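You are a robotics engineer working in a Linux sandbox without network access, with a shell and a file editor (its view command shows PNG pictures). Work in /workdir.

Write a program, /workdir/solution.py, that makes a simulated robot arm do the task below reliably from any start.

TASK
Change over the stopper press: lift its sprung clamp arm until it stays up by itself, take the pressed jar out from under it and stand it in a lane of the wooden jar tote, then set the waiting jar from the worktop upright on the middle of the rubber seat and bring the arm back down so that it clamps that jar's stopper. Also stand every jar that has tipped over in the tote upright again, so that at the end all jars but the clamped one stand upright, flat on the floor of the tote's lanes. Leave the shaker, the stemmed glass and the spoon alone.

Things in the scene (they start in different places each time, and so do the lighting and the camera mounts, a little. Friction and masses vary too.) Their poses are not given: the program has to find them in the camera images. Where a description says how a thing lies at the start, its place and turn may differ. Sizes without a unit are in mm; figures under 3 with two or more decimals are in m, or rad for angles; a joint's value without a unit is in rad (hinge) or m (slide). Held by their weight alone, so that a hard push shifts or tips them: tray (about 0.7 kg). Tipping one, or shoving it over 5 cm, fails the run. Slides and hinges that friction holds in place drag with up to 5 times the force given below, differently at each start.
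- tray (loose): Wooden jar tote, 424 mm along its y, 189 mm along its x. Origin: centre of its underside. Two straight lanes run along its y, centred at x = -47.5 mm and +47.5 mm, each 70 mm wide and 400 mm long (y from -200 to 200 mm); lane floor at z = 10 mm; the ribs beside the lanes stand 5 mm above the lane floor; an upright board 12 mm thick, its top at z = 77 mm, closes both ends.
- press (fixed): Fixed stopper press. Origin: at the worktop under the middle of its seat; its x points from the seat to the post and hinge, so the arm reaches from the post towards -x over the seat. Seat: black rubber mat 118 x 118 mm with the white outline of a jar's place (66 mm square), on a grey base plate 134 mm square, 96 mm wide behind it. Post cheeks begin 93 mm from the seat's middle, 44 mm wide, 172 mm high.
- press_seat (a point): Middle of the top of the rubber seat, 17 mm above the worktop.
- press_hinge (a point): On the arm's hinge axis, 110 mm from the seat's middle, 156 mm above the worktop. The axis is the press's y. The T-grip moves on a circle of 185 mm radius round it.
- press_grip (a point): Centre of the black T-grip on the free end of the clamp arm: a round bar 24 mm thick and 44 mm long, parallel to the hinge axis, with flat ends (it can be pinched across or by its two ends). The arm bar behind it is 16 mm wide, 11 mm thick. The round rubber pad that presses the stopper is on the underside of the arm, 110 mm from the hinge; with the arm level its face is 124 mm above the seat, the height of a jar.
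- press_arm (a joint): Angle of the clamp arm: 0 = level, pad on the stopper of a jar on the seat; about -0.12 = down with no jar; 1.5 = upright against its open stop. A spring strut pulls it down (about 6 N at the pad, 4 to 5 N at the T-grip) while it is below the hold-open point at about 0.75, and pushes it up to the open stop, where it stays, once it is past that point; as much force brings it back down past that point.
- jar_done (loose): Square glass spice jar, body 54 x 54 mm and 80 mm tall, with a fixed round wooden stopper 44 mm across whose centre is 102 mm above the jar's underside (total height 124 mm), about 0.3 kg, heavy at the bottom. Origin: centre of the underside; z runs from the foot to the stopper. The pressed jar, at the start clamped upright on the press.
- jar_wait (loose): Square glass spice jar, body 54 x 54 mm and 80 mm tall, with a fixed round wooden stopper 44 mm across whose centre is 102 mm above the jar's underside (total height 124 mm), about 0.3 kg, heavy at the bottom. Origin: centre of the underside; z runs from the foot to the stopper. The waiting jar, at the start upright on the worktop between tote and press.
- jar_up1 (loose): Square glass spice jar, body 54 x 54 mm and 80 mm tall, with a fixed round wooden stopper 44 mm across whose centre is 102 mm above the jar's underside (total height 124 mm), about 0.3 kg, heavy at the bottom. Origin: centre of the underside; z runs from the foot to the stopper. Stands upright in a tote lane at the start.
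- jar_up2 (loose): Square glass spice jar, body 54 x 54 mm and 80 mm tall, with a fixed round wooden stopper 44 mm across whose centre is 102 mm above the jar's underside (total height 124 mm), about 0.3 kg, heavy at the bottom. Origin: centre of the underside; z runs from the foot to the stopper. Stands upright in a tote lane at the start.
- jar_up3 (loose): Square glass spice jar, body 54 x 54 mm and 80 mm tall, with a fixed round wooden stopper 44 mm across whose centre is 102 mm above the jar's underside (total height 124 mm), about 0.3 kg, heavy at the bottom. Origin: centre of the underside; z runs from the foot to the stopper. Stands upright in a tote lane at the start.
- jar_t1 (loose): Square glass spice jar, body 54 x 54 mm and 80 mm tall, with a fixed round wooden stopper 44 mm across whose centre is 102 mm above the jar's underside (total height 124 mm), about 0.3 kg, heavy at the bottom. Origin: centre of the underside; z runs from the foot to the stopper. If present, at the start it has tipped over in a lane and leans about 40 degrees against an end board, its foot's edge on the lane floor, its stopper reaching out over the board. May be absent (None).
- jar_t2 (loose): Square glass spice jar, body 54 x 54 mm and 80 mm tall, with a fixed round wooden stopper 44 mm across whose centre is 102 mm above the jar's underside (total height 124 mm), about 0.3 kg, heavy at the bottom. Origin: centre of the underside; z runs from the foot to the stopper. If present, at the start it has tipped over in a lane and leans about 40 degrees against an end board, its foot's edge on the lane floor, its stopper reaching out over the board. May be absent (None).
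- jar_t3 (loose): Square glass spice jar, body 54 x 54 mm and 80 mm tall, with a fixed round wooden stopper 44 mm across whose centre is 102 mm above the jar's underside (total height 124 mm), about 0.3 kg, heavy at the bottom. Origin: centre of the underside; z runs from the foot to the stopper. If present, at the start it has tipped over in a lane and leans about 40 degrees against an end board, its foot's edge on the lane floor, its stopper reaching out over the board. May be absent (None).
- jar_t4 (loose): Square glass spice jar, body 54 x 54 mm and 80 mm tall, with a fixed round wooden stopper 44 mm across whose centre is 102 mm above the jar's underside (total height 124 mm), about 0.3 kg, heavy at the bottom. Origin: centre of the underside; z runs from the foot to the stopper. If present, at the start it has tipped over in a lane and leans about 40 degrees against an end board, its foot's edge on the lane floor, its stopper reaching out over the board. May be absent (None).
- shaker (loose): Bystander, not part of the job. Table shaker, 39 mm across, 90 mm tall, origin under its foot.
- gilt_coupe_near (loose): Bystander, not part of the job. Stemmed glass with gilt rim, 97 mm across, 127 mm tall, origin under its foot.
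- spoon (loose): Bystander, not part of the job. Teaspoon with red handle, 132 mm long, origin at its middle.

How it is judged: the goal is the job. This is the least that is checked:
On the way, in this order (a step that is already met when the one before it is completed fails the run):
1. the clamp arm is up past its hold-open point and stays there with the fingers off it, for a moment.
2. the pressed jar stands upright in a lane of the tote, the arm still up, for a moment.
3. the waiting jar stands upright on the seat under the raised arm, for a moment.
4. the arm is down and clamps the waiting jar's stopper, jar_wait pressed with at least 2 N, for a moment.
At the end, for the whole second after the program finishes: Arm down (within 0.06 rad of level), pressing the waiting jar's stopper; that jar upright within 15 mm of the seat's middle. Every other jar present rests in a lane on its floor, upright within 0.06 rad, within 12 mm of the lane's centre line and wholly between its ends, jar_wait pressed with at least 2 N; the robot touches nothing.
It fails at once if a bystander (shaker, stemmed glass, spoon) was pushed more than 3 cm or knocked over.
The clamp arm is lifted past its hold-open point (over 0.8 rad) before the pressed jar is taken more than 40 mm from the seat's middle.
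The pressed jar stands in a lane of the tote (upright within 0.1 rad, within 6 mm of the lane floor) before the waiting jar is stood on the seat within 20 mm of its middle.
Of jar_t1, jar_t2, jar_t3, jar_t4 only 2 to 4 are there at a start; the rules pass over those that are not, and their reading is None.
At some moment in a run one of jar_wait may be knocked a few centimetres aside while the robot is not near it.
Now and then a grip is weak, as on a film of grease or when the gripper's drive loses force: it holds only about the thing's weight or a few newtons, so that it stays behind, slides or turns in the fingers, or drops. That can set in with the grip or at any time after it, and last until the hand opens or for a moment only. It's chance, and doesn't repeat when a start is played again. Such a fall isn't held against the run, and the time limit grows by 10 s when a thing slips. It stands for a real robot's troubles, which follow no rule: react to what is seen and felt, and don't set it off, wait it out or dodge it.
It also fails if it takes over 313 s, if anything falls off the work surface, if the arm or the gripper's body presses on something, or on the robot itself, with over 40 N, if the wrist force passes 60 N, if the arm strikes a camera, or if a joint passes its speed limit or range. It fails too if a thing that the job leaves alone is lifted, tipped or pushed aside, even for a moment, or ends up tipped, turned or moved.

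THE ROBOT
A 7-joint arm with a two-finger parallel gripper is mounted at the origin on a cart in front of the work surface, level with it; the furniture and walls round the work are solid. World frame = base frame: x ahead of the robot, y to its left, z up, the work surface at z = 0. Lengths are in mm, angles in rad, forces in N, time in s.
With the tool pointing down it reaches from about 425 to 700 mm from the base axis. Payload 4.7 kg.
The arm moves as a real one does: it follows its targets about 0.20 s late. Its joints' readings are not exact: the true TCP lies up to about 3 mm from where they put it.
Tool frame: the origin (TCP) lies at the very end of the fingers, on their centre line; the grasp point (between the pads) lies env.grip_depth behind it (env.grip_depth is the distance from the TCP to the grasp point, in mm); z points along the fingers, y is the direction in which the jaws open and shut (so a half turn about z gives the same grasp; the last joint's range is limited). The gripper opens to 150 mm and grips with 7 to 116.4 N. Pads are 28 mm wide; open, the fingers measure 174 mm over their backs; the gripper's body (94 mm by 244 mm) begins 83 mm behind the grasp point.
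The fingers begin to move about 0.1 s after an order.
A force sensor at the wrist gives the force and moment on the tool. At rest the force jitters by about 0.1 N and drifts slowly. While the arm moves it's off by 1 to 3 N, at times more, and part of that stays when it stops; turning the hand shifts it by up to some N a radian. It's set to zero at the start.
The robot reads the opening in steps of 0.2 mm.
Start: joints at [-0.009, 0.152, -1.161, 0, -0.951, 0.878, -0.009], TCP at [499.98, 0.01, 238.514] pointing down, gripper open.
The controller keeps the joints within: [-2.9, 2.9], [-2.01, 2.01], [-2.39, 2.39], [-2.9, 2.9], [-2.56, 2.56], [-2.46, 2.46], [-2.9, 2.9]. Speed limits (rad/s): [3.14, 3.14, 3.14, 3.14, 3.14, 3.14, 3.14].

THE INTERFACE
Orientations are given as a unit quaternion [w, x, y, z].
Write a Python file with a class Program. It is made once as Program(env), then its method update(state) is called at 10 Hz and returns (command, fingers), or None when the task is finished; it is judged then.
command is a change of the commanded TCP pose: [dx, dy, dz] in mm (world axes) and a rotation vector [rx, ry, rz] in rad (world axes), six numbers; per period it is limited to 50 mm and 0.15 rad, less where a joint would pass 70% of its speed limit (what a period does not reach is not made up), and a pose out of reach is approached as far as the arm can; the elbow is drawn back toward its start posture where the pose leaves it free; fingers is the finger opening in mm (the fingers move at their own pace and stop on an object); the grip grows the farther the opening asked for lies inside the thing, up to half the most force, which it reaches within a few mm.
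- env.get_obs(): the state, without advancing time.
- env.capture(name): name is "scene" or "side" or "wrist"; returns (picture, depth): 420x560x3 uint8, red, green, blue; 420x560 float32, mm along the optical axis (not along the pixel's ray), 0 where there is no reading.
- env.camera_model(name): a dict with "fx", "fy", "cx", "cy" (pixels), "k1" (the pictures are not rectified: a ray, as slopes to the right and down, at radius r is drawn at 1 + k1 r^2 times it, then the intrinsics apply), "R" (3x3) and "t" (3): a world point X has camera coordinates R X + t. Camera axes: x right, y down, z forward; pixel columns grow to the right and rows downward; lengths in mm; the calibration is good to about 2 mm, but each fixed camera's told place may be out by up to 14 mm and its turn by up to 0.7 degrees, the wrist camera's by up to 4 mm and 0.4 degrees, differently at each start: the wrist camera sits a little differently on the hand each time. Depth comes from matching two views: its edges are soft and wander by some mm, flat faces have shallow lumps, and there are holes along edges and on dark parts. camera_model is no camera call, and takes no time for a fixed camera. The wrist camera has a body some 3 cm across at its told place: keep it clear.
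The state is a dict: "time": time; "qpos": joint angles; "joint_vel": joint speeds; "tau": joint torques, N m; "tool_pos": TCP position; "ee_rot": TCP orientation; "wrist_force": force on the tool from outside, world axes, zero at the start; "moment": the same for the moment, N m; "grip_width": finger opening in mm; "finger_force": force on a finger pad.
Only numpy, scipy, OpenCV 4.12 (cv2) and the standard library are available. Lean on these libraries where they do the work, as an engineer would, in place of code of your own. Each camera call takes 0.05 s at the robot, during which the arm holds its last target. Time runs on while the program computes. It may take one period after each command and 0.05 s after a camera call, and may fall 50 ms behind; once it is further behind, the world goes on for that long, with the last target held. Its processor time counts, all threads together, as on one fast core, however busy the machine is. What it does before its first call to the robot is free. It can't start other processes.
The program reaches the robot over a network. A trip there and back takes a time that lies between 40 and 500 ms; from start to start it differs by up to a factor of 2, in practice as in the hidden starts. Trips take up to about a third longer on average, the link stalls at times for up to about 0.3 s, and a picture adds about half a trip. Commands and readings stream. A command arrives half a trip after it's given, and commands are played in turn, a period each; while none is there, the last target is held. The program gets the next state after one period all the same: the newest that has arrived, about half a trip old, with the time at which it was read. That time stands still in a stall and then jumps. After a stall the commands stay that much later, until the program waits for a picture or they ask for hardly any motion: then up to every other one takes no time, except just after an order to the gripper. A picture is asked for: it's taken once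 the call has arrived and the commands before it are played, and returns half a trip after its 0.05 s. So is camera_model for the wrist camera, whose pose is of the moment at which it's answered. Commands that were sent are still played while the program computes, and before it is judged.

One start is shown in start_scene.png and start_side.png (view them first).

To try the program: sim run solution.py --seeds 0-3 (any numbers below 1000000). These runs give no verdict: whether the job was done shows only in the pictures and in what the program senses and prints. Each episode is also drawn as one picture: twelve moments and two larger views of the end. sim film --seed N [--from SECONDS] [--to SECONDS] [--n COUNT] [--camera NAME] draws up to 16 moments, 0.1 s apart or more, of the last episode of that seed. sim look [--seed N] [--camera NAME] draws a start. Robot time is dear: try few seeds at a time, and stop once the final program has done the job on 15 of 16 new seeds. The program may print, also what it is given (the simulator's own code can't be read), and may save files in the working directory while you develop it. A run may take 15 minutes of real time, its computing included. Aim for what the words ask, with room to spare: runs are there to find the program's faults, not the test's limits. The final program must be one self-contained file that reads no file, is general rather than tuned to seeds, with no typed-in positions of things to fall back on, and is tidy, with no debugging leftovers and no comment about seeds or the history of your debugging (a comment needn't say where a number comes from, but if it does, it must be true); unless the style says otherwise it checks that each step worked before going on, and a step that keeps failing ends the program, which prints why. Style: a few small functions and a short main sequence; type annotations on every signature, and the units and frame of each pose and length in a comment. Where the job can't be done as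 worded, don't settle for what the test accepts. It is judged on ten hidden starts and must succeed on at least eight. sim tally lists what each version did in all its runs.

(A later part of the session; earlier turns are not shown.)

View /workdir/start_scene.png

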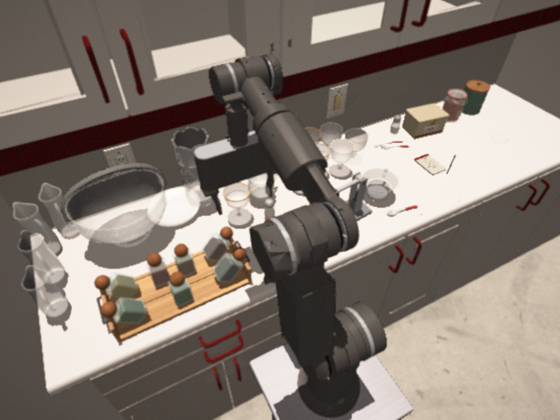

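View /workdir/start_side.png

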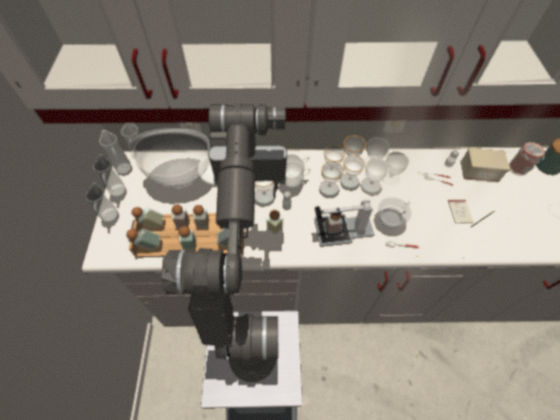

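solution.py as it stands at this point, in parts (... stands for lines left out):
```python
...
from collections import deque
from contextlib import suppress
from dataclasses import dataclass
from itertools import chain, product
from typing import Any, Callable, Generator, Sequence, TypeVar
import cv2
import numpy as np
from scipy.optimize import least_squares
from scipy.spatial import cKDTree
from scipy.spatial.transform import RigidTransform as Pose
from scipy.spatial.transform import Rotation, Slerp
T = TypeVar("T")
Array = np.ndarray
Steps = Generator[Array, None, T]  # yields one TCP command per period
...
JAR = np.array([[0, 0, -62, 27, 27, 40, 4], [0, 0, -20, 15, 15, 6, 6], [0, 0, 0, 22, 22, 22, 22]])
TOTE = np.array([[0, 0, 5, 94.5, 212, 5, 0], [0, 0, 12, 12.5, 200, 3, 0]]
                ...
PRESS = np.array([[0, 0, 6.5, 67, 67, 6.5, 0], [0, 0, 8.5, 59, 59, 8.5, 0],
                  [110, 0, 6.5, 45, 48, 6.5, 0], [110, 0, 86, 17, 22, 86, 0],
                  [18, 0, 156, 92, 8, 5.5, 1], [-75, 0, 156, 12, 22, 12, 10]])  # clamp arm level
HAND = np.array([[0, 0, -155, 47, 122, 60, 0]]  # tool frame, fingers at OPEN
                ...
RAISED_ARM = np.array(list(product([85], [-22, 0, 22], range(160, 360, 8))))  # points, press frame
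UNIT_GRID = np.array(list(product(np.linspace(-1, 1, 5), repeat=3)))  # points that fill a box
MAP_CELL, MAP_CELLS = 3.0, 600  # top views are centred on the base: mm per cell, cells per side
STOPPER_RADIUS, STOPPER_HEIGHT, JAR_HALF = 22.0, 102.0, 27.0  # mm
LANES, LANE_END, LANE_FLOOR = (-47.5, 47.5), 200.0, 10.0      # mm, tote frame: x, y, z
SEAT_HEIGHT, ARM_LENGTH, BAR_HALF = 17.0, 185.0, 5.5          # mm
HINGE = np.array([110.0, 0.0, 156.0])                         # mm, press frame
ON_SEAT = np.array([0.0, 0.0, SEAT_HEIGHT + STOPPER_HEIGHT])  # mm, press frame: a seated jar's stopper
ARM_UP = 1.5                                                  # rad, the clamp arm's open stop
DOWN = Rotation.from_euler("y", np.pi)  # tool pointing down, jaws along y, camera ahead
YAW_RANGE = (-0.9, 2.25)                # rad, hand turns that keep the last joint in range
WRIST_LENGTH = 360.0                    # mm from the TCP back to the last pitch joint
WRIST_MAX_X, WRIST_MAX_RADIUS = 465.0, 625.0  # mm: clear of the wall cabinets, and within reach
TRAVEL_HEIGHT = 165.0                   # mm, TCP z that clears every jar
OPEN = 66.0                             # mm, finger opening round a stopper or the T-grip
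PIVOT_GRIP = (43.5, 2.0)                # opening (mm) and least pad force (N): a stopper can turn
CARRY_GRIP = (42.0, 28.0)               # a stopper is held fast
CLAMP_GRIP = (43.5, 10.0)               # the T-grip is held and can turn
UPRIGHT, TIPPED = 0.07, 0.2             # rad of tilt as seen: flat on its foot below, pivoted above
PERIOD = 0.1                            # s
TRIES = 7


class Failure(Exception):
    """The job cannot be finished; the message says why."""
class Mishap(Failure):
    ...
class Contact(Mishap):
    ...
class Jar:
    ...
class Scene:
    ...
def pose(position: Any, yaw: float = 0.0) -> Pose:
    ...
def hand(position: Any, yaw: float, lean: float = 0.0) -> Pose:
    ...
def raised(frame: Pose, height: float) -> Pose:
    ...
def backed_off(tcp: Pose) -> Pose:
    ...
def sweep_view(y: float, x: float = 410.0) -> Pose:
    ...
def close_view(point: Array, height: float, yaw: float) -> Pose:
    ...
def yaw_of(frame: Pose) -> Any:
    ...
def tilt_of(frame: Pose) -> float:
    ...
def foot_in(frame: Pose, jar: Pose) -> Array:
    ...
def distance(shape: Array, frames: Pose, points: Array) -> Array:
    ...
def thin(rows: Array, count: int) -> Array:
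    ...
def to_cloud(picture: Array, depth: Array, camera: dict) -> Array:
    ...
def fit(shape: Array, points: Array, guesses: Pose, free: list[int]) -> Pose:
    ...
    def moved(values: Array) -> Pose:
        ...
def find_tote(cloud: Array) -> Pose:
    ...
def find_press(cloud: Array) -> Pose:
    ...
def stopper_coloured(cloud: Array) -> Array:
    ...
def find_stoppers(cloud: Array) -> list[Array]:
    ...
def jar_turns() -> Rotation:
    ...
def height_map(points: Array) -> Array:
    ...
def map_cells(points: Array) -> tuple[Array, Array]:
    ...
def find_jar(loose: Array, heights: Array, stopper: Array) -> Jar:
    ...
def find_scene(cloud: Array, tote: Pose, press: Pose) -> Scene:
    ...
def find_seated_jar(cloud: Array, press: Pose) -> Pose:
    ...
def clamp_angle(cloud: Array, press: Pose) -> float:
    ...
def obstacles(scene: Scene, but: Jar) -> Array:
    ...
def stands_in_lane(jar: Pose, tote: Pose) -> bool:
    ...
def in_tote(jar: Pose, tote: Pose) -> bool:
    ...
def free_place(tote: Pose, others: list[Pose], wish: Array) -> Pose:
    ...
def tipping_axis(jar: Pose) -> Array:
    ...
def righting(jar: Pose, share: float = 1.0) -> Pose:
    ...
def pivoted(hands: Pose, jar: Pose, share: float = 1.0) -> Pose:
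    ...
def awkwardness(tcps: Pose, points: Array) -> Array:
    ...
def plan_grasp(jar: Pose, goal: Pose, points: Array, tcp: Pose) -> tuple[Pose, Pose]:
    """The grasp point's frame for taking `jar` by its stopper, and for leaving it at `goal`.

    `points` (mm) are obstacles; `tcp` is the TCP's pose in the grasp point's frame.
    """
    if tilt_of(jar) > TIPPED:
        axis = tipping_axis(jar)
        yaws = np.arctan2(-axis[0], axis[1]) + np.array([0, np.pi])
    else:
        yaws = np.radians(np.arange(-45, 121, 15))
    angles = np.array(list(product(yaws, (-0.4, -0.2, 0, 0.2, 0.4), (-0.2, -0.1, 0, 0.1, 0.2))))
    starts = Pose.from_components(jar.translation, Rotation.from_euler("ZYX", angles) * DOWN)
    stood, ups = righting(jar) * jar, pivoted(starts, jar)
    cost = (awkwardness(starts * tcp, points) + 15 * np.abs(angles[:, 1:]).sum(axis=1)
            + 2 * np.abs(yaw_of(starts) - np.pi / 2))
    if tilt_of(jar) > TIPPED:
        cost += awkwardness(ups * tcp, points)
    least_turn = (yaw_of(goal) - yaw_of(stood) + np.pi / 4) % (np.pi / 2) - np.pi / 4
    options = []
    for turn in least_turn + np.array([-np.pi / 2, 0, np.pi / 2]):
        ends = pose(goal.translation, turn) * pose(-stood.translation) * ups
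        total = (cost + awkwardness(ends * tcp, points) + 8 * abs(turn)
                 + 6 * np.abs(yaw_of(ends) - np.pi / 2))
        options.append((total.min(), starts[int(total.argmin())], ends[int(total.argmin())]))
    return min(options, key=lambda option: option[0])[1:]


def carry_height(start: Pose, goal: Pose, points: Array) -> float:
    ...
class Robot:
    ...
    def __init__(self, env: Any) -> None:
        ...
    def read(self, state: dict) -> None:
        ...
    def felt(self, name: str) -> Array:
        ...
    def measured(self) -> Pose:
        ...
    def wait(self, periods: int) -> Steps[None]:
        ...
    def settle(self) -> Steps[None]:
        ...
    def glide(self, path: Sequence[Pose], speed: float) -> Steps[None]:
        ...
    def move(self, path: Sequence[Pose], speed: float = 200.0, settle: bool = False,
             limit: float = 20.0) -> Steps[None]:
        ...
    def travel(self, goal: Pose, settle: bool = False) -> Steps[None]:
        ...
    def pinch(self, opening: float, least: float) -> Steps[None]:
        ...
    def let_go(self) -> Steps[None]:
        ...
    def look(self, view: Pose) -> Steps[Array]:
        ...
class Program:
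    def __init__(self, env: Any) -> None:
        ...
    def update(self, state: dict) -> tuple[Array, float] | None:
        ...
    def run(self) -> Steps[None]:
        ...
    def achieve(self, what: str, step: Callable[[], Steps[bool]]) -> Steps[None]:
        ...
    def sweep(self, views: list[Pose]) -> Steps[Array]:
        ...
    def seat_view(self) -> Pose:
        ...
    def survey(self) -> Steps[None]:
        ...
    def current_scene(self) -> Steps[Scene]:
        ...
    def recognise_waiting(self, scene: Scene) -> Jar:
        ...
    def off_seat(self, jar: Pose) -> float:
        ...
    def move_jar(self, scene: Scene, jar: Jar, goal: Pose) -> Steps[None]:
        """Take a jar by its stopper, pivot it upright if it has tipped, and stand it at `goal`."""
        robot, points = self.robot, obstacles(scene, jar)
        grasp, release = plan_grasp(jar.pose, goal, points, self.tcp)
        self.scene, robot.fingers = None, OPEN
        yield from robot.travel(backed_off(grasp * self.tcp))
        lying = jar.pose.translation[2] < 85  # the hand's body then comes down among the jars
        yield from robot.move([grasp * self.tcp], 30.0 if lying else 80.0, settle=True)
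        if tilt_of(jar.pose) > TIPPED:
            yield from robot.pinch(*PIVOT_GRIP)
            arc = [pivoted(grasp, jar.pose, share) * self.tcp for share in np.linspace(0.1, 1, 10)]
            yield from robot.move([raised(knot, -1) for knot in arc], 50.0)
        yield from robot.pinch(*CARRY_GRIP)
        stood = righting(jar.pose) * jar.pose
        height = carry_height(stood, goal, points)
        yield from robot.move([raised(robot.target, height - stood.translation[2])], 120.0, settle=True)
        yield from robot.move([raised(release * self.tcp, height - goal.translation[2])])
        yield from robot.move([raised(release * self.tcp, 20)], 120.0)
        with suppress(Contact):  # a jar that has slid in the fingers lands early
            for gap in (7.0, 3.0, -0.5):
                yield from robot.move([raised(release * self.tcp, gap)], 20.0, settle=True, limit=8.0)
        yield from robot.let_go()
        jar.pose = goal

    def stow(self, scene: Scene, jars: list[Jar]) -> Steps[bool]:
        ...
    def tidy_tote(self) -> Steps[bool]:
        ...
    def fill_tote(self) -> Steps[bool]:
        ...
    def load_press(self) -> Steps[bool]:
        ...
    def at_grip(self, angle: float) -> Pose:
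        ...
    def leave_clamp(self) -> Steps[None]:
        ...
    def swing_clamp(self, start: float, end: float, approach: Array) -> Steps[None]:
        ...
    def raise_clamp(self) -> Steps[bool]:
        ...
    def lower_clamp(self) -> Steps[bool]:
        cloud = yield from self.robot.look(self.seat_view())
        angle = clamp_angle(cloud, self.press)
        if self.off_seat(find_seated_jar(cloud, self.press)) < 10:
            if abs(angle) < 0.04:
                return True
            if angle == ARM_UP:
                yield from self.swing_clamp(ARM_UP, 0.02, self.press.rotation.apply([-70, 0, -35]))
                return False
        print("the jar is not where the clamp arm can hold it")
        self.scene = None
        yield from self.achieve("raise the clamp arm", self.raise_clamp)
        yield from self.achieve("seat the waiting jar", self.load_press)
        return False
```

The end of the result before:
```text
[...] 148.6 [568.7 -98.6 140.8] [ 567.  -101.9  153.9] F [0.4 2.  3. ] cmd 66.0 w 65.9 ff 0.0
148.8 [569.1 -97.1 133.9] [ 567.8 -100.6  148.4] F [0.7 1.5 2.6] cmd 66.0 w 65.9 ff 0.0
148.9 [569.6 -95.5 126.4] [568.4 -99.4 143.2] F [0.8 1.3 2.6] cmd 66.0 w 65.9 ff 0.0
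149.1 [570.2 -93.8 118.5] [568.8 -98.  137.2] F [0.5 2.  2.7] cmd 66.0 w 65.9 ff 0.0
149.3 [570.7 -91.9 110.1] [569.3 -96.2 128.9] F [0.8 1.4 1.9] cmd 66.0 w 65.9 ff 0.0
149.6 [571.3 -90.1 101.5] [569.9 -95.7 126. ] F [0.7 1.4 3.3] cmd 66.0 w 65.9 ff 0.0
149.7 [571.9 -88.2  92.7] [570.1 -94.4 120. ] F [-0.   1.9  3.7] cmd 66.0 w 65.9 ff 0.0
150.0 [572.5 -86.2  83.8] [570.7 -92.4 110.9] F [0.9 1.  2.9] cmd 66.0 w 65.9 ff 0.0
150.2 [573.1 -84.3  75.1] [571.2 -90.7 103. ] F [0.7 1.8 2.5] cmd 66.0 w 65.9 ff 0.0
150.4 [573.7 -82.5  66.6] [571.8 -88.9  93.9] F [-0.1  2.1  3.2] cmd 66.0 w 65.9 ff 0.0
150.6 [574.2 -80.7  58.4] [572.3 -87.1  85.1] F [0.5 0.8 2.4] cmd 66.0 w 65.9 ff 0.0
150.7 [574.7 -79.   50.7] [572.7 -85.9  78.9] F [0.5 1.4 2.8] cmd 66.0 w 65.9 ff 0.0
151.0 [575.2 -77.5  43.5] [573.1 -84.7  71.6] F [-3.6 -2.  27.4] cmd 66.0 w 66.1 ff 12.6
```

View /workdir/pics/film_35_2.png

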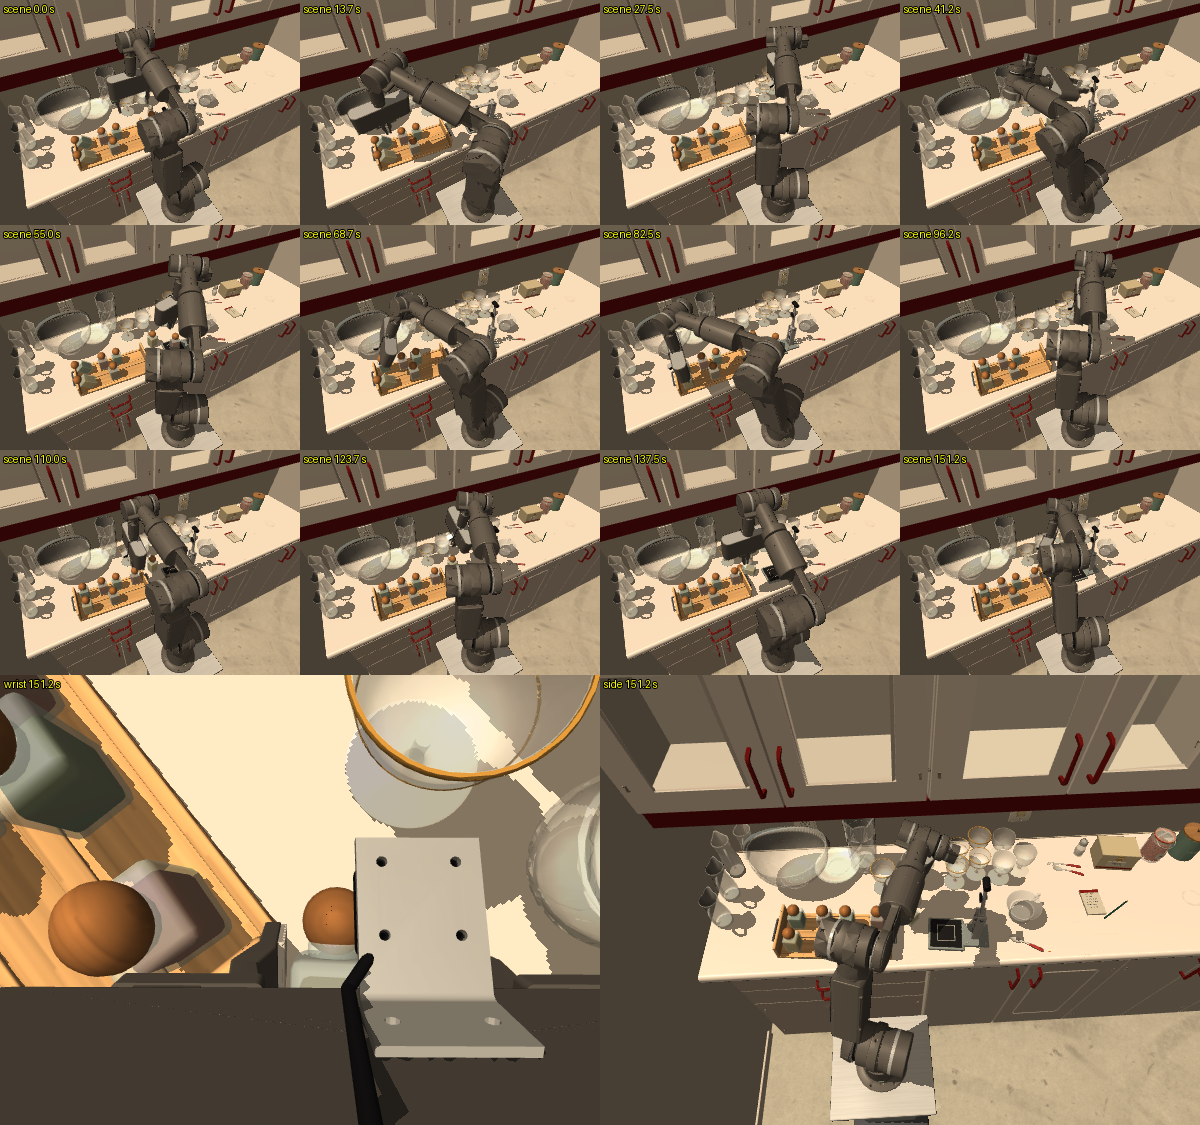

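```bash
cd /workdir; python3 - <<'E'
s=open('solution.py').read()
def rep(a,b):
    global s
    assert s.count(a)==1,(a,s.count(a));s=s.replace(a,b)
a=s.index('    if tilt_of(jar) > TIPPED:\n        axis = tipping_axis(jar)\n        yaws');b=s.index('    starts = Pose.from_components(jar.translation')
s=s[:a]+'''    yaws, leans, rolls = np.radians(np.arange(-45, 121, 15)), np.linspace(-0.4, 0.4, 5), np.linspace(-0.2, 0.2, 5)
    if tilt_of(jar) > TIPPED:  # the jaws go along the tipping axis
        axis = tipping_axis(jar)
        yaws = np.arctan2(-axis[0], axis[1]) + np.array([0, np.pi])
    if tilt_of(jar) > LYING:   # low down there is less room, so more ways in are tried
        yaws, leans = np.add.outer(yaws, [-0.25, 0, 0.25]).ravel(), np.linspace(-0.8, 0.8, 9)
    angles = np.array(list(product(yaws, leans, rolls)))
'''+s[b:]
rep('''    return min(options, key=lambda option: option[0])[1:]
''','''    _, grasp, release = min(options, key=lambda option: option[0])
    if min(distance(HAND, frame * tcp, points).min() for frame in (grasp, release)) < -4:
        raise Mishap("there is no room for the hand round a jar")
    return grasp, release
''')
rep("UPRIGHT, TIPPED = 0.07, 0.2   ","UPRIGHT, TIPPED, LYING = 0.07, 0.2, 1.0")
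rep('''        lying = jar.pose.translation[2] < 85  # the hand's body then comes down among the jars
        yield from robot.move([grasp * self.tcp], 30.0 if lying else 80.0, settle=True)''','''        speed = 25.0 if tilt_of(jar.pose) > LYING else 80.0  # mm/s
        yield from robot.move([grasp * self.tcp], speed, settle=True)''')
rep("self.press)) < 10:","self.press)) < 12:")
open('solution.py','w').write(s)
E
cat > dev/t6.py <<'E'
import sys;sys.path.insert(0,'.')
exec(open('dev/v.py').read())
from solution import *
tote,press,out=scans('218531552');V=[v for t,v in out if len(v)==5][-1]
C=np.vstack([v[2] for v in V]);s=find_scene(C,tote,press);j=[j for j in s.jars if tilt_of(j.pose)>1][0]
s.points=np.vstack([s.points,press.apply(RAISED_ARM)])
P=obstacles(s,j);tcp=pose([0,0,11.5])
g,r=plan_grasp(j.pose,press*pose(ON_SEAT),P,tcp)
for x in (g,r): d=distance(HAND,x*tcp,P);print(x.translation,yaw_of(x),x.rotation.apply([0,0,1]),d.min(),P[d.argmin()])
E
python3 dev/t6.py; cat solution.py
```

```text
"""Change over the stopper press and stand the tote's tipped jars up.

Everything is found with the wrist camera, by fitting box models to its depth points. Jars are
always held by the round stopper: a light pinch lets a tipped jar pivot upright on its foot's
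edge, a firm one carries it.

Lengths are in mm, angles in rad, forces in N. Poses and points are in the world (base) frame
unless a comment names another. A jar's pose has its origin at the centre of the stopper.
"""
from collections import deque
from contextlib import suppress
from dataclasses import dataclass
from itertools import chain, product
from typing import Any, Callable, Generator, Sequence, TypeVar

import cv2
import numpy as np
from scipy.optimize import least_squares
from scipy.spatial import cKDTree
from scipy.spatial.transform import RigidTransform as Pose
from scipy.spatial.transform import Rotation, Slerp

T = TypeVar("T")
Array = np.ndarray
Steps = Generator[Array, None, T]  # yields one TCP command per period

# Shapes are unions of rounded boxes, one per row: centre, half sizes, corner radius (mm, own frame).
JAR = np.array([[0, 0, -62, 27, 27, 40, 4], [0, 0, -20, 15, 15, 6, 6], [0, 0, 0, 22, 22, 22, 22]])
TOTE = np.array([[0, 0, 5, 94.5, 212, 5, 0], [0, 0, 12, 12.5, 200, 3, 0]]
                + [[x, 0, 12, 6, 200, 3, 0] for x in (-88.5, 88.5)]
                + [[0, y, 38.5, 94.5, 6, 38.5, 2] for y in (-206, 206)])
PRESS = np.array([[0, 0, 6.5, 67, 67, 6.5, 0], [0, 0, 8.5, 59, 59, 8.5, 0],
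                  [110, 0, 6.5, 45, 48, 6.5, 0], [110, 0, 86, 17, 22, 86, 0],
                  [18, 0, 156, 92, 8, 5.5, 1], [-75, 0, 156, 12, 22, 12, 10]])  # clamp arm level
HAND = np.array([[0, 0, -155, 47, 122, 60, 0]]  # tool frame, fingers at OPEN
                + [[0, s * 39, -18, 14, 6, 18, 0] for s in (-1, 1)]
                + [[0, s * 43, -65, 14, 10, 30, 0] for s in (-1, 1)])
RAISED_ARM = np.array(list(product([85], [-22, 0, 22], range(160, 360, 8))))  # points, press frame
UNIT_GRID = np.array(list(product(np.linspace(-1, 1, 5), repeat=3)))  # points that fill a box
MAP_CELL, MAP_CELLS = 3.0, 600  # top views are centred on the base: mm per cell, cells per side

STOPPER_RADIUS, STOPPER_HEIGHT, JAR_HALF = 22.0, 102.0, 27.0  # mm
LANES, LANE_END, LANE_FLOOR = (-47.5, 47.5), 200.0, 10.0      # mm, tote frame: x, y, z
SEAT_HEIGHT, ARM_LENGTH, BAR_HALF = 17.0, 185.0, 5.5          # mm
HINGE = np.array([110.0, 0.0, 156.0])                         # mm, press frame
ON_SEAT = np.array([0.0, 0.0, SEAT_HEIGHT + STOPPER_HEIGHT])  # mm, press frame: a seated jar's stopper
ARM_UP = 1.5                                                  # rad, the clamp arm's open stop

DOWN = Rotation.from_euler("y", np.pi)  # tool pointing down, jaws along y, camera ahead
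YAW_RANGE = (-0.9, 2.25)                # rad, hand turns that keep the last joint in range
WRIST_LENGTH = 360.0                    # mm from the TCP back to the last pitch joint
WRIST_MAX_X, WRIST_MAX_RADIUS = 465.0, 625.0  # mm: clear of the wall cabinets, and within reach
TRAVEL_HEIGHT = 165.0                   # mm, TCP z that clears every jar
OPEN = 66.0                             # mm, finger opening round a stopper or the T-grip
PIVOT_GRIP = (43.5, 2.0)                # opening (mm) and least pad force (N): a stopper can turn
CARRY_GRIP = (42.0, 28.0)               # a stopper is held fast
CLAMP_GRIP = (43.5, 10.0)               # the T-grip is held and can turn
UPRIGHT, TIPPED, LYING = 0.07, 0.2, 1.0          # rad of tilt as seen: flat on its foot below, pivoted above
PERIOD = 0.1                            # s
TRIES = 7


class Failure(Exception):
    """The job cannot be finished; the message says why."""


class Mishap(Failure):
    """One try went wrong; another may work."""


class Contact(Mishap):
    """A move was stopped by the wrist force."""


@dataclass(eq=False)
class Jar:
    pose: Pose
    tint: Array  # shares of red, green and blue in the body's colour


@dataclass
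class Scene:
    points: Array  # (n, 3) mm, everything that stands above the worktop
    jars: list[Jar]


# ---------------------------------------------------------------- geometry

def pose(position: Any, yaw: float = 0.0) -> Pose:
    """A level pose at `position` (mm), turned by `yaw` about z."""
    return Pose.from_components(np.asarray(position, float), Rotation.from_euler("z", yaw))


def hand(position: Any, yaw: float, lean: float = 0.0) -> Pose:
    """TCP pose at `position` (mm), pointing down but for a `lean` about the jaws' axis."""
    turn = Rotation.from_euler("ZY", [yaw, lean])
    return Pose.from_components(np.asarray(position, float), turn * DOWN)


def raised(frame: Pose, height: float) -> Pose:
    """`frame` moved up by `height` mm."""
    return pose([0, 0, height]) * frame


def backed_off(tcp: Pose) -> Pose:
    """A TCP pose drawn back along the fingers to TRAVEL_HEIGHT."""
    return tcp * pose([0, 0, (TRAVEL_HEIGHT - tcp.translation[2]) / tcp.rotation.apply([0, 0, 1])[2]])


def sweep_view(y: float, x: float = 410.0) -> Pose:
    """TCP pose at `x`, `y` (mm) from which the camera looks down on the worktop."""
    return hand([x, y, 255], 0.0, -0.15)


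def close_view(point: Array, height: float, yaw: float) -> Pose:
    """TCP pose `height` mm over `point` (mm) that shows it beside the camera's bracket.

    The hand is swung back about the point as far as keeps the wrist from the wall cabinets.
    """
    view = pose([0, 0, height], yaw) * hand([-15, -55, 0], 0.0)
    excess = point[0] + view.translation[0] - (WRIST_MAX_X - 25)
    swing = Rotation.from_euler("y", -max(excess, 0) / (height + WRIST_LENGTH))
    return Pose.from_components(point, swing) * view


def yaw_of(frame: Pose) -> Any:
    """Turn about z of the frame's y axis, which for the hand is the jaws' axis."""
    y = frame.rotation.apply([0, 1, 0])
    return np.arctan2(-y[..., 0], y[..., 1])


def tilt_of(frame: Pose) -> float:
    return float(np.arccos(np.clip(frame.rotation.apply([0, 0, 1])[2], -1, 1)))


def foot_in(frame: Pose, jar: Pose) -> Array:
    """Centre of the jar's underside, mm in `frame`."""
    return (frame.inv() * jar).apply([0, 0, -STOPPER_HEIGHT])


def distance(shape: Array, frames: Pose, points: Array) -> Array:
    """Signed distance (mm) of each point from `shape`, placed at one pose or at each of many."""
    inverse, boxes = frames.inv().as_matrix().astype(np.float32), shape.astype(np.float32)
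    local = inverse[..., :3, :3] @ points.T.astype(np.float32) + inverse[..., :3, 3:]
    gaps = [np.abs(local - b[:3, None]) - b[3:6, None] + b[6] for b in boxes]
    return np.min([np.linalg.norm(np.maximum(g, 0), axis=-2) + np.minimum(g.max(-2), 0) - b[6]
                   for g, b in zip(gaps, boxes)], axis=0)


def thin(rows: Array, count: int) -> Array:
    return rows[np.linspace(0, len(rows) - 1, min(count, len(rows))).astype(int)]


# ---------------------------------------------------------------- perception
# A cloud has one row per point: position (mm), unit normal, colour relative to the worktop's.

def to_cloud(picture: Array, depth: Array, camera: dict) -> Array:
    """The cloud of one wrist picture, without the hand's body and the smeared depth edges."""
    smooth = cv2.morphologyEx(depth, cv2.MORPH_GRADIENT, np.ones((3, 3), np.uint8)) < 8
    keep = (smooth & (depth > 215))[::2, ::2]
    rows, columns = np.indices(keep.shape) * 2.0
    matrix = np.array([[camera["fx"], 0, camera["cx"]], [0, camera["fy"], camera["cy"]], [0, 0, 1]])
    rays = cv2.undistortPoints(np.dstack([columns, rows]).reshape(-1, 2), matrix,
                               np.array([camera["k1"], 0, 0, 0])).reshape(*keep.shape, 2)
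    grid = np.dstack([rays, np.ones(keep.shape)]) * depth[::2, ::2, None]
    grid = (grid - camera["t"]) @ camera["R"]
    points, normals = grid[keep], np.cross(*np.gradient(grid, axis=(0, 1)))[keep]
    normals /= np.linalg.norm(normals, axis=1, keepdims=True) + 1e-9
    colours = picture[::2, ::2][keep]
    white = np.percentile(colours[np.abs(points[:, 2]) < 7], 75, axis=0)
    return np.hstack([points, normals, colours / white])[points[:, 2] > -10]


def fit(shape: Array, points: Array, guesses: Pose, free: list[int]) -> Pose:
    """Refine the best of `guesses` over its `free` axes (0-2 shifts, 3-5 turns, own frame)."""
    scores = (1 / (1 + (distance(shape, guesses, thin(points, 300)) / 4) ** 2)).sum(axis=1)
    start = guesses[int(scores.argmax())]
    near = thin(points[np.abs(distance(shape, start, points)) < 10], 2000)

    def moved(values: Array) -> Pose:
        change = np.zeros(6)
        change[free] = values - 100  # the offset gives the differences a step of 0.1 mm
        return start * Pose.from_components(change[:3], Rotation.from_rotvec(change[3:] / 100))

    best = least_squares(lambda v: distance(shape, moved(v), near).astype(float),
                         np.full(len(free), 100.0), loss="cauchy", f_scale=1.5, diff_step=1e-3,
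                         ftol=1e-4, max_nfev=20)
    return moved(best.x)


def find_tote(cloud: Array) -> Pose:
    """The tote's pose, with its x pointing away from the robot."""
    wood = cloud[(cloud[:, 8] < 0.65 * cloud[:, 6]) & (cloud[:, 2] > 6) & (cloud[:, 2] < 80), :3]
    floor = np.isfinite(height_map(wood[wood[:, 2] < 19])).astype(np.uint8)
    labels = cv2.connectedComponents(cv2.morphologyEx(floor, cv2.MORPH_OPEN, np.ones((3, 3))))[1]
    cells = np.argwhere((labels > 0) & (np.bincount(labels.ravel())[labels] > 300))
    if len(cells) < 1500:
        raise Failure("cannot see the tote")
    centre, _, degrees = cv2.minAreaRect(((cells - MAP_CELLS // 2) * MAP_CELL).astype(np.float32))
    yaw = np.radians((degrees + 45) % 90 - 45)
    guesses = Pose.concatenate([pose([*centre, 0], yaw) * pose([0, y, 0]) for y in range(-12, 13, 3)])
    return fit(TOTE, wood, guesses, [0, 1, 2, 5])


def find_press(cloud: Array) -> Pose:
    """The press's pose, from its dark seat and the bar of its level clamp arm."""
    flat = cloud[cloud[:, 5] > 0.9]
    mat = flat[(np.abs(flat[:, 2] - SEAT_HEIGHT) < 3) & (flat[:, 6:].max(axis=1) < 0.27), :2]
    seat = np.median(mat, axis=0) if len(mat) > 100 else np.full(2, np.inf)
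    near = cloud[(np.linalg.norm(cloud[:, :2] - seat, axis=1) < 150) & (cloud[:, 2] > 8), :3]
    bar = near[np.abs(near[:, 2] - HINGE[2] - BAR_HALF) < 4]
    if len(bar) < 100:
        raise Failure("cannot see the press")
    along, origin = cv2.fitLine(bar[:, :2].astype(np.float32), cv2.DIST_HUBER, 0, 0.01, 0.01).reshape(2, 2)
    middle, yaw = origin + along * ((seat - origin) @ along), np.arctan2(along[1], along[0])
    guesses = Pose.concatenate([pose([*middle, 0], yaw + flip) * pose([x, 0, 0])
                                for flip in (0, np.pi) for x in range(-45, 46, 5)])
    points = np.vstack([thin(near[near[:, 2] < 140], 2000), thin(near[near[:, 2] > 140], 2000)])
    return fit(PRESS, points, guesses, [0, 1, 2, 5])


def stopper_coloured(cloud: Array) -> Array:
    red, green, blue = cloud[:, 6:].T
    return (green < 0.68 * red) & (blue < 0.52 * red) & (red > 0.06)


def find_stoppers(cloud: Array) -> list[Array]:
    """Centres (mm) of the stoppers seen from above: where their normals meet, one radius in."""
    wood = cloud[stopper_coloured(cloud) & (cloud[:, 2] > 20)]
    votes = wood[:, :3] - STOPPER_RADIUS * wood[:, 3:6]
    support = cKDTree(votes).query_ball_point(votes, 5, return_length=True)
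    centres = []
    while support.max(initial=0) >= 20:
        guess = votes[support.argmax()]
        offsets = np.linalg.norm(votes - guess, axis=1)
        ball = wood[offsets < 12]
        support[offsets < 14] = 0
        best = least_squares(lambda c: np.linalg.norm(ball[:, :3] - c, axis=1) - STOPPER_RADIUS,
                             guess, loss="cauchy")
        curved = np.linalg.eigvalsh(np.cov(ball[:, 3:6].T))[1] > 0.08
        if curved and np.sum(ball[:, 5] > 0.9) >= 12 and np.mean(np.abs(best.fun) < 1.5) > 0.7:
            centres.append(best.x)
            support[np.linalg.norm(votes - best.x, axis=1) < 30] = 0
    return centres


def jar_turns() -> Rotation:
    """Orientations that a resting jar may have, about 10 degrees apart."""
    return Rotation.from_euler("ZYZ", [
        (heading, tilt, spin) for tilt in np.radians(np.arange(0, 111, 10))
        for heading in np.linspace(0, 2 * np.pi, 1 + int(30 * np.sin(tilt)), endpoint=False)
        for spin in np.radians(np.arange(0, 90, 15 if tilt < 0.4 else 45))])


def height_map(points: Array) -> Array:
    """Top view: the greatest z (mm) seen in each cell, -inf where nothing was seen."""
    heights = np.full((MAP_CELLS, MAP_CELLS), -np.inf, np.float32)
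    np.maximum.at(heights, map_cells(points), points[:, 2])
    return heights


def map_cells(points: Array) -> tuple[Array, Array]:
    cells = np.rint(points[..., :2] / MAP_CELL + MAP_CELLS // 2).astype(int).clip(0, MAP_CELLS - 1)
    return cells[..., 0], cells[..., 1]


def find_jar(loose: Array, heights: Array, stopper: Array) -> Jar:
    """The jar whose stopper is at `stopper` (mm); `loose` is the cloud without tote and press."""
    near = loose[np.linalg.norm(loose[:, :3] - stopper, axis=1) < 115]
    body = near[~stopper_coloured(near)]
    if len(body) < 50:
        raise Mishap("the body of a jar is hidden")
    # Turns that put the body where the camera saw empty space, or in the worktop, are left out.
    turns = jar_turns()
    inside = stopper + (JAR[0, :3] + UNIT_GRID * (JAR[0, 3:6] - 6)) @ turns.inv().as_matrix()
    seen = heights[map_cells(inside)]
    wrong = ((np.isfinite(seen) & (inside[..., 2] > seen + 3)) | (inside[..., 2] < -3)).sum(axis=1)
    guesses = Pose.from_components(stopper, turns[wrong <= wrong.min() + 3])
    rough = fit(JAR, body[:, :3], guesses, [3, 4, 5])
    own = near[np.abs(distance(JAR, rough, near[:, :3])) < 6]
    fine = fit(JAR, own[:, :3], Pose.concatenate([rough]), [0, 1, 2, 3, 4, 5])
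    colour = np.median(own[~stopper_coloured(own), 6:], axis=0)
    return Jar(Pose.from_components(stopper, fine.rotation), colour / colour.sum())


def find_scene(cloud: Array, tote: Pose, press: Pose) -> Scene:
    heights = cv2.dilate(height_map(cloud), np.ones((3, 3)))
    high = cloud[cloud[:, 2] > 20]
    loose = high[(distance(TOTE, tote, high[:, :3]) > 4) & (distance(PRESS, press, high[:, :3]) > 4)]
    jars = [find_jar(loose, heights, centre) for centre in find_stoppers(loose)]
    rest = high[:, :3]
    for jar in jars:
        rest = rest[distance(JAR, jar.pose, rest) > 9]
    solid = cKDTree(rest).query(rest[::4], k=8)[0][:, -1] < 5
    return Scene(rest[::4][solid], jars)


def find_seated_jar(cloud: Array, press: Pose) -> Pose:
    """The jar on the seat, found by its body because the clamp arm may hide its stopper."""
    x, y, z = press.inv().apply(cloud[:, :3]).T
< truncated lines 301-477 >
...urns[1:] * turns[:-1].inv()).magnitude())
        marks = np.concatenate([[0], np.cumsum(lengths + 1e-3)])
        slerp = Slerp(marks, turns)
        for phase in np.linspace(0, np.pi, int(marks[-1] / speed / PERIOD) + 4)[1:]:
            mark = marks[-1] * ((1 - np.cos(phase)) / 2)
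            last = self.target
            self.target = Pose.from_components([np.interp(mark, marks, c) for c in places.T], slerp(mark))
            yield np.concatenate([self.target.translation - last.translation,
                                  (self.target.rotation * last.rotation.inv()).as_rotvec()])

    def move(self, path: Sequence[Pose], speed: float = 200.0, settle: bool = False,
             limit: float = 20.0) -> Steps[None]:
        """`glide`, but stop if the grip is lost or the wrist force changes by `limit` N."""
        before = self.felt("wrist_force")
        for command in chain(self.glide(path, speed), self.settle() if settle else ()):
            yield command
            if np.linalg.norm(self.felt("wrist_force") - before) > limit:
                yield from self.glide([self.measured()], 200.0)
                raise Contact("the hand met resistance")
            if self.holding and self.felt("finger_force") < 0.5:
                raise Mishap("it slipped out of the fingers")

    def travel(self, goal: Pose, settle: bool = False) -> Steps[None]:
        """Go to the TCP pose `goal` without coming lower than TRAVEL_HEIGHT on the way."""
        if self.target.translation[2] < TRAVEL_HEIGHT - 1:
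            yield from self.move([backed_off(self.target)], 150.0)
        yield from self.move([goal], settle=settle)

    def pinch(self, opening: float, least: float) -> Steps[None]:
        """Close to `opening` (mm); open and close again if a pad then feels under `least` N."""
        for _ in range(3):
            self.fingers = opening
            yield from self.wait(3)
            yield from self.settle()
            if self.state["grip_width"] > 48:
                break
            if self.state["finger_force"] >= least:
                self.holding = True
                return
            yield from self.let_go()
        raise Mishap("the fingers got no good hold")

    def let_go(self) -> Steps[None]:
        self.fingers, self.holding = OPEN, False
        yield from self.wait(3)
        yield from self.settle()

    def look(self, view: Pose) -> Steps[Array]:
        """The wrist camera's cloud from the TCP pose `view`, with the fingers shut out of its way."""
        if self.target.translation[2] < TRAVEL_HEIGHT - 1:
            yield from self.move([backed_off(self.target)], 150.0)
        self.fingers = 4.0
        yield from self.move([view], settle=True)
        self.target = self.measured()
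        cloud = to_cloud(*self.env.capture("wrist"), self.env.camera_model("wrist"))
        cloud[:, :3] -= view.rotation.apply(self.camera_error)
        return cloud


# ---------------------------------------------------------------- the job

class Program:
    def __init__(self, env: Any) -> None:
        self.robot = Robot(env)
        self.tcp = pose([0, 0, env.grip_depth])  # the TCP in the grasp point's frame
        self.tote = self.press = Pose.identity()
        self.scene: Scene | None = None          # None once a jar has been touched
        self.waiting: Jar                        # the waiting jar as last seen
        self.jar_count = 0
        self.steps = self.run()

    def update(self, state: dict) -> tuple[Array, float] | None:
        self.robot.read(state)
        try:
            return next(self.steps), self.robot.fingers
        except StopIteration:
            print("done")
        except Failure as failure:
            print(f"gave up: {failure}")
        return None

    def run(self) -> Steps[None]:
        yield from self.survey()
        yield from self.achieve("raise the clamp arm", self.raise_clamp)
        yield from self.achieve("stand the tipped jars up", self.tidy_tote)
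        yield from self.achieve("put the pressed jar in the tote", self.fill_tote)
        yield from self.achieve("seat the waiting jar", self.load_press)
        yield from self.achieve("clamp the jar", self.lower_clamp)

    def achieve(self, what: str, step: Callable[[], Steps[bool]]) -> Steps[None]:
        """Repeat `step`, which looks and then acts, until it sees that nothing is left to do."""
        reason = "it is still not in place"
        for _ in range(TRIES):
            try:
                if (yield from step()):
                    return
            except Mishap as mishap:
                reason, self.scene = str(mishap), None
                print(f"{what}: {reason}")
                yield from self.robot.let_go()
                yield from self.leave_clamp()
        raise Failure(f"cannot {what}: {reason}")

    # Looking

    def sweep(self, views: list[Pose]) -> Steps[Array]:
        """One cloud from several TCP poses."""
        clouds = []
        for view in views:
            clouds.append((yield from self.robot.look(view)))
        return np.vstack(clouds)

    def seat_view(self) -> Pose:
        return close_view(self.press.apply(ON_SEAT), 100, yaw_of(self.press) + np.pi)

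    def survey(self) -> Steps[None]:
        """Find the tote, the press and the jars, and the error in the camera's told place."""
        robot = self.robot
        yield from robot.move([sweep_view(-190)], settle=True)
        robot.target = robot.measured()
        cloud = yield from self.sweep([sweep_view(y) for y in np.linspace(-380, 280, 5)])
        standing = [centre for centre in find_stoppers(cloud) if centre[2] > STOPPER_HEIGHT + 5]
        if not standing:
            raise Failure("cannot see any upright jar in the tote")
        # The error turns with the hand, so one stopper seen at two hand turns gives it.
        mark = min(standing, key=lambda centre: centre[0])
        view = close_view(mark, 110, np.pi / 2)
        shifts = [centre - mark for centre in find_stoppers((yield from robot.look(view)))]
        shift = min(shifts, key=np.linalg.norm, default=np.full(3, np.inf))
        if np.linalg.norm(shift) > 18:
            raise Failure("the wrist camera's views do not agree")
        ahead = sweep_view(0).rotation.as_matrix()
        table = np.median(cloud[np.abs(cloud[:, 2]) < 8, 2])
        robot.camera_error = np.linalg.solve(
            np.vstack([(view.rotation.as_matrix() - ahead)[:2], ahead[2]]), [*shift[:2], table])
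        cloud[:, :3] -= ahead @ robot.camera_error
        self.tote, self.press = find_tote(cloud), find_press(cloud)
        self.scene = find_scene(cloud, self.tote, self.press)
        outside = [jar for jar in self.scene.jars if not in_tote(jar.pose, self.tote)]
        if not outside:
            raise Failure("cannot see the waiting jar")
        self.waiting = max(outside, key=lambda jar: self.off_seat(jar.pose))
        self.jar_count = len(self.scene.jars) - len(outside) + 2

    def current_scene(self) -> Steps[Scene]:
        """The scene with the clamp arm up, looked at afresh if a jar has been touched."""
        if self.scene is not None:
            return self.scene
        stations = np.linspace(self.tote.translation[1] + 20, self.press.translation[1] + 90, 4)
        cloud = yield from self.sweep([sweep_view(y) for y in stations] + [self.seat_view()])
        self.tote = find_tote(cloud)
        scene = find_scene(cloud, self.tote, self.press)
        if len(scene.jars) < self.jar_count:  # look further back and further forward
            views = [sweep_view(y, 480) for y in stations[::-1]] + [sweep_view(y, 370) for y in stations]
            cloud = np.vstack([cloud, (yield from self.sweep(views))])
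            scene = find_scene(cloud, self.tote, self.press)
        if len(scene.jars) != self.jar_count:
            raise Mishap(f"{len(scene.jars)} jars are in sight instead of {self.jar_count}")
        self.waiting = self.recognise_waiting(scene)
        self.scene = Scene(np.vstack([scene.points, self.press.apply(RAISED_ARM)]), scene.jars)
        return self.scene

    def recognise_waiting(self, scene: Scene) -> Jar:
        """The jar outside the tote that is most like the waiting one in place and colour."""
        last = self.waiting
        outside = [jar for jar in scene.jars if not in_tote(jar.pose, self.tote)]
        if not outside:
            raise Mishap("the waiting jar is not in sight")
        return min(outside, key=lambda jar: np.linalg.norm(jar.tint - last.tint) / 0.03
                   + np.linalg.norm(jar.pose.translation - last.pose.translation) / 50)

    def off_seat(self, jar: Pose) -> float:
        """Distance (mm) of a jar's stopper from its place over the middle of the seat."""
        return float(np.linalg.norm(self.press.inv().apply(jar.translation) - ON_SEAT))

    # Jars

    def move_jar(self, scene: Scene, jar: Jar, goal: Pose) -> Steps[None]:
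        """Take a jar by its stopper, pivot it upright if it has tipped, and stand it at `goal`."""
        robot, points = self.robot, obstacles(scene, jar)
        grasp, release = plan_grasp(jar.pose, goal, points, self.tcp)
        self.scene, robot.fingers = None, OPEN
        yield from robot.travel(backed_off(grasp * self.tcp))
        speed = 25.0 if tilt_of(jar.pose) > LYING else 80.0  # mm/s
        yield from robot.move([grasp * self.tcp], speed, settle=True)
        if tilt_of(jar.pose) > TIPPED:
            yield from robot.pinch(*PIVOT_GRIP)
            arc = [pivoted(grasp, jar.pose, share) * self.tcp for share in np.linspace(0.1, 1, 10)]
            yield from robot.move([raised(knot, -1) for knot in arc], 50.0)
        yield from robot.pinch(*CARRY_GRIP)
        stood = righting(jar.pose) * jar.pose
        height = carry_height(stood, goal, points)
        yield from robot.move([raised(robot.target, height - stood.translation[2])], 120.0, settle=True)
        yield from robot.move([raised(release * self.tcp, height - goal.translation[2])])
        yield from robot.move([raised(release * self.tcp, 20)], 120.0)
        with suppress(Contact):  # a jar that has slid in the fingers lands early
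            for gap in (7.0, 3.0, -0.5):
                yield from robot.move([raised(release * self.tcp, gap)], 20.0, settle=True, limit=8.0)
        yield from robot.let_go()
        jar.pose = goal

    def stow(self, scene: Scene, jars: list[Jar]) -> Steps[bool]:
        """Stand `jars` in the lanes, packed away from the press. True if there are none."""
        away = -np.sign(self.tote.inv().apply(self.press.translation)[1])
        for jar in sorted(jars, key=lambda jar: -away * foot_in(self.tote, jar.pose)[1]):
            wish = foot_in(self.tote, righting(jar.pose) * jar.pose)[:2] + [0, 40 * away]
            others = [other.pose for other in scene.jars if other is not jar]
            yield from self.move_jar(scene, jar, free_place(self.tote, others, wish))
        return not jars

    def tidy_tote(self) -> Steps[bool]:
        scene = yield from self.current_scene()
        return (yield from self.stow(scene, [
            jar for jar in scene.jars
            if in_tote(jar.pose, self.tote) and not stands_in_lane(jar.pose, self.tote)]))

    def fill_tote(self) -> Steps[bool]:
        if not (yield from self.tidy_tote()):
            return False
        return (yield from self.stow(self.scene, [
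            jar for jar in self.scene.jars
            if not in_tote(jar.pose, self.tote) and jar is not self.waiting]))

    def load_press(self) -> Steps[bool]:
        if not (yield from self.fill_tote()):
            return False
        scene, jar = self.scene, self.waiting
        if tilt_of(jar.pose) < TIPPED and self.off_seat(jar.pose) < 6:
            return True
        stopper = jar.pose.translation
        cloud = yield from self.robot.look(close_view(stopper, 180 - stopper[2], np.pi / 2))
        if all(np.linalg.norm(centre - stopper) > 7 for centre in find_stoppers(cloud)):
            raise Mishap("the waiting jar has been knocked aside")
        yield from self.move_jar(scene, jar, self.press * pose(ON_SEAT))
        return False

    # The clamp arm

    def at_grip(self, angle: float) -> Pose:
        """TCP pose that pinches the T-grip by its ends when the clamp arm is at `angle`.

        The hand leans away from the post as the arm rises, to stay under the wall cabinets.
        """
        grip = HINGE + ARM_LENGTH * np.array([-np.cos(angle), 0, np.sin(angle)])  # mm, press frame
        return self.press * hand(grip, np.pi, np.clip(0.95 * angle, 0, 1.15)) * pose([0, 0, 15])

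    def leave_clamp(self) -> Steps[None]:
        """Draw the open hand up and away from wherever the clamp arm may be."""
        x, _, z = self.press.inv().apply(self.robot.target.translation)
        if -120 < x and z < 205:
            yield from self.robot.move([raised(self.robot.target, 210 - z)], 120.0)
        if x > 25:
            back = pose(self.press.rotation.apply([20 - x, 0, (20 - x) / 2]))
            yield from self.robot.move([back * self.robot.target], 120.0)

    def swing_clamp(self, start: float, end: float, approach: Array) -> Steps[None]:
        """Take the T-grip at angle `start`, coming from `approach` (mm off it), and lead it to `end`."""
        robot = self.robot
        robot.fingers = OPEN
        yield from robot.travel(pose(approach) * self.at_grip(start))
        yield from robot.move([self.at_grip(start)], 70.0, settle=True)
        yield from robot.pinch(*CLAMP_GRIP)
        angles = np.linspace(start, end, 25)
        yield from robot.move([self.at_grip(angle) for angle in angles[1:-4]], 70.0, settle=True, limit=30.0)
        yield from robot.move([self.at_grip(angle) for angle in angles[-4:]], 35.0, settle=True)
        yield from robot.let_go()
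        yield from self.leave_clamp()

    def raise_clamp(self) -> Steps[bool]:
        angle = clamp_angle((yield from self.robot.look(self.seat_view())), self.press)
        if angle < ARM_UP:
            yield from self.swing_clamp(angle, ARM_UP - 0.06, np.array([0, 0, 65]))
        return angle == ARM_UP

    def lower_clamp(self) -> Steps[bool]:
        cloud = yield from self.robot.look(self.seat_view())
        angle = clamp_angle(cloud, self.press)
        if self.off_seat(find_seated_jar(cloud, self.press)) < 12:
            if abs(angle) < 0.04:
                return True
            if angle == ARM_UP:
                yield from self.swing_clamp(ARM_UP, 0.02, self.press.rotation.apply([-70, 0, -35]))
                return False
        print("the jar is not where the clamp arm can hold it")
        self.scene = None
        yield from self.achieve("raise the clamp arm", self.raise_clamp)
        yield from self.achieve("seat the waiting jar", self.load_press)
        return False
Traceback (most recent call last):
  File "/workdir/dev/t6.py", line 8, in <module>
    g,r=plan_grasp(j.pose,press*pose(ON_SEAT),P,tcp)
        ~~~~~~~~~~^^^^^^^^^^^^^^^^^^^^^^^^^^^^^^^^^^
  File "/workdir/solution.py", line 415, in plan_grasp
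    raise Mishap("there is no room for the hand round a jar")
solution.Mishap: there is no room for the hand round a jar
```

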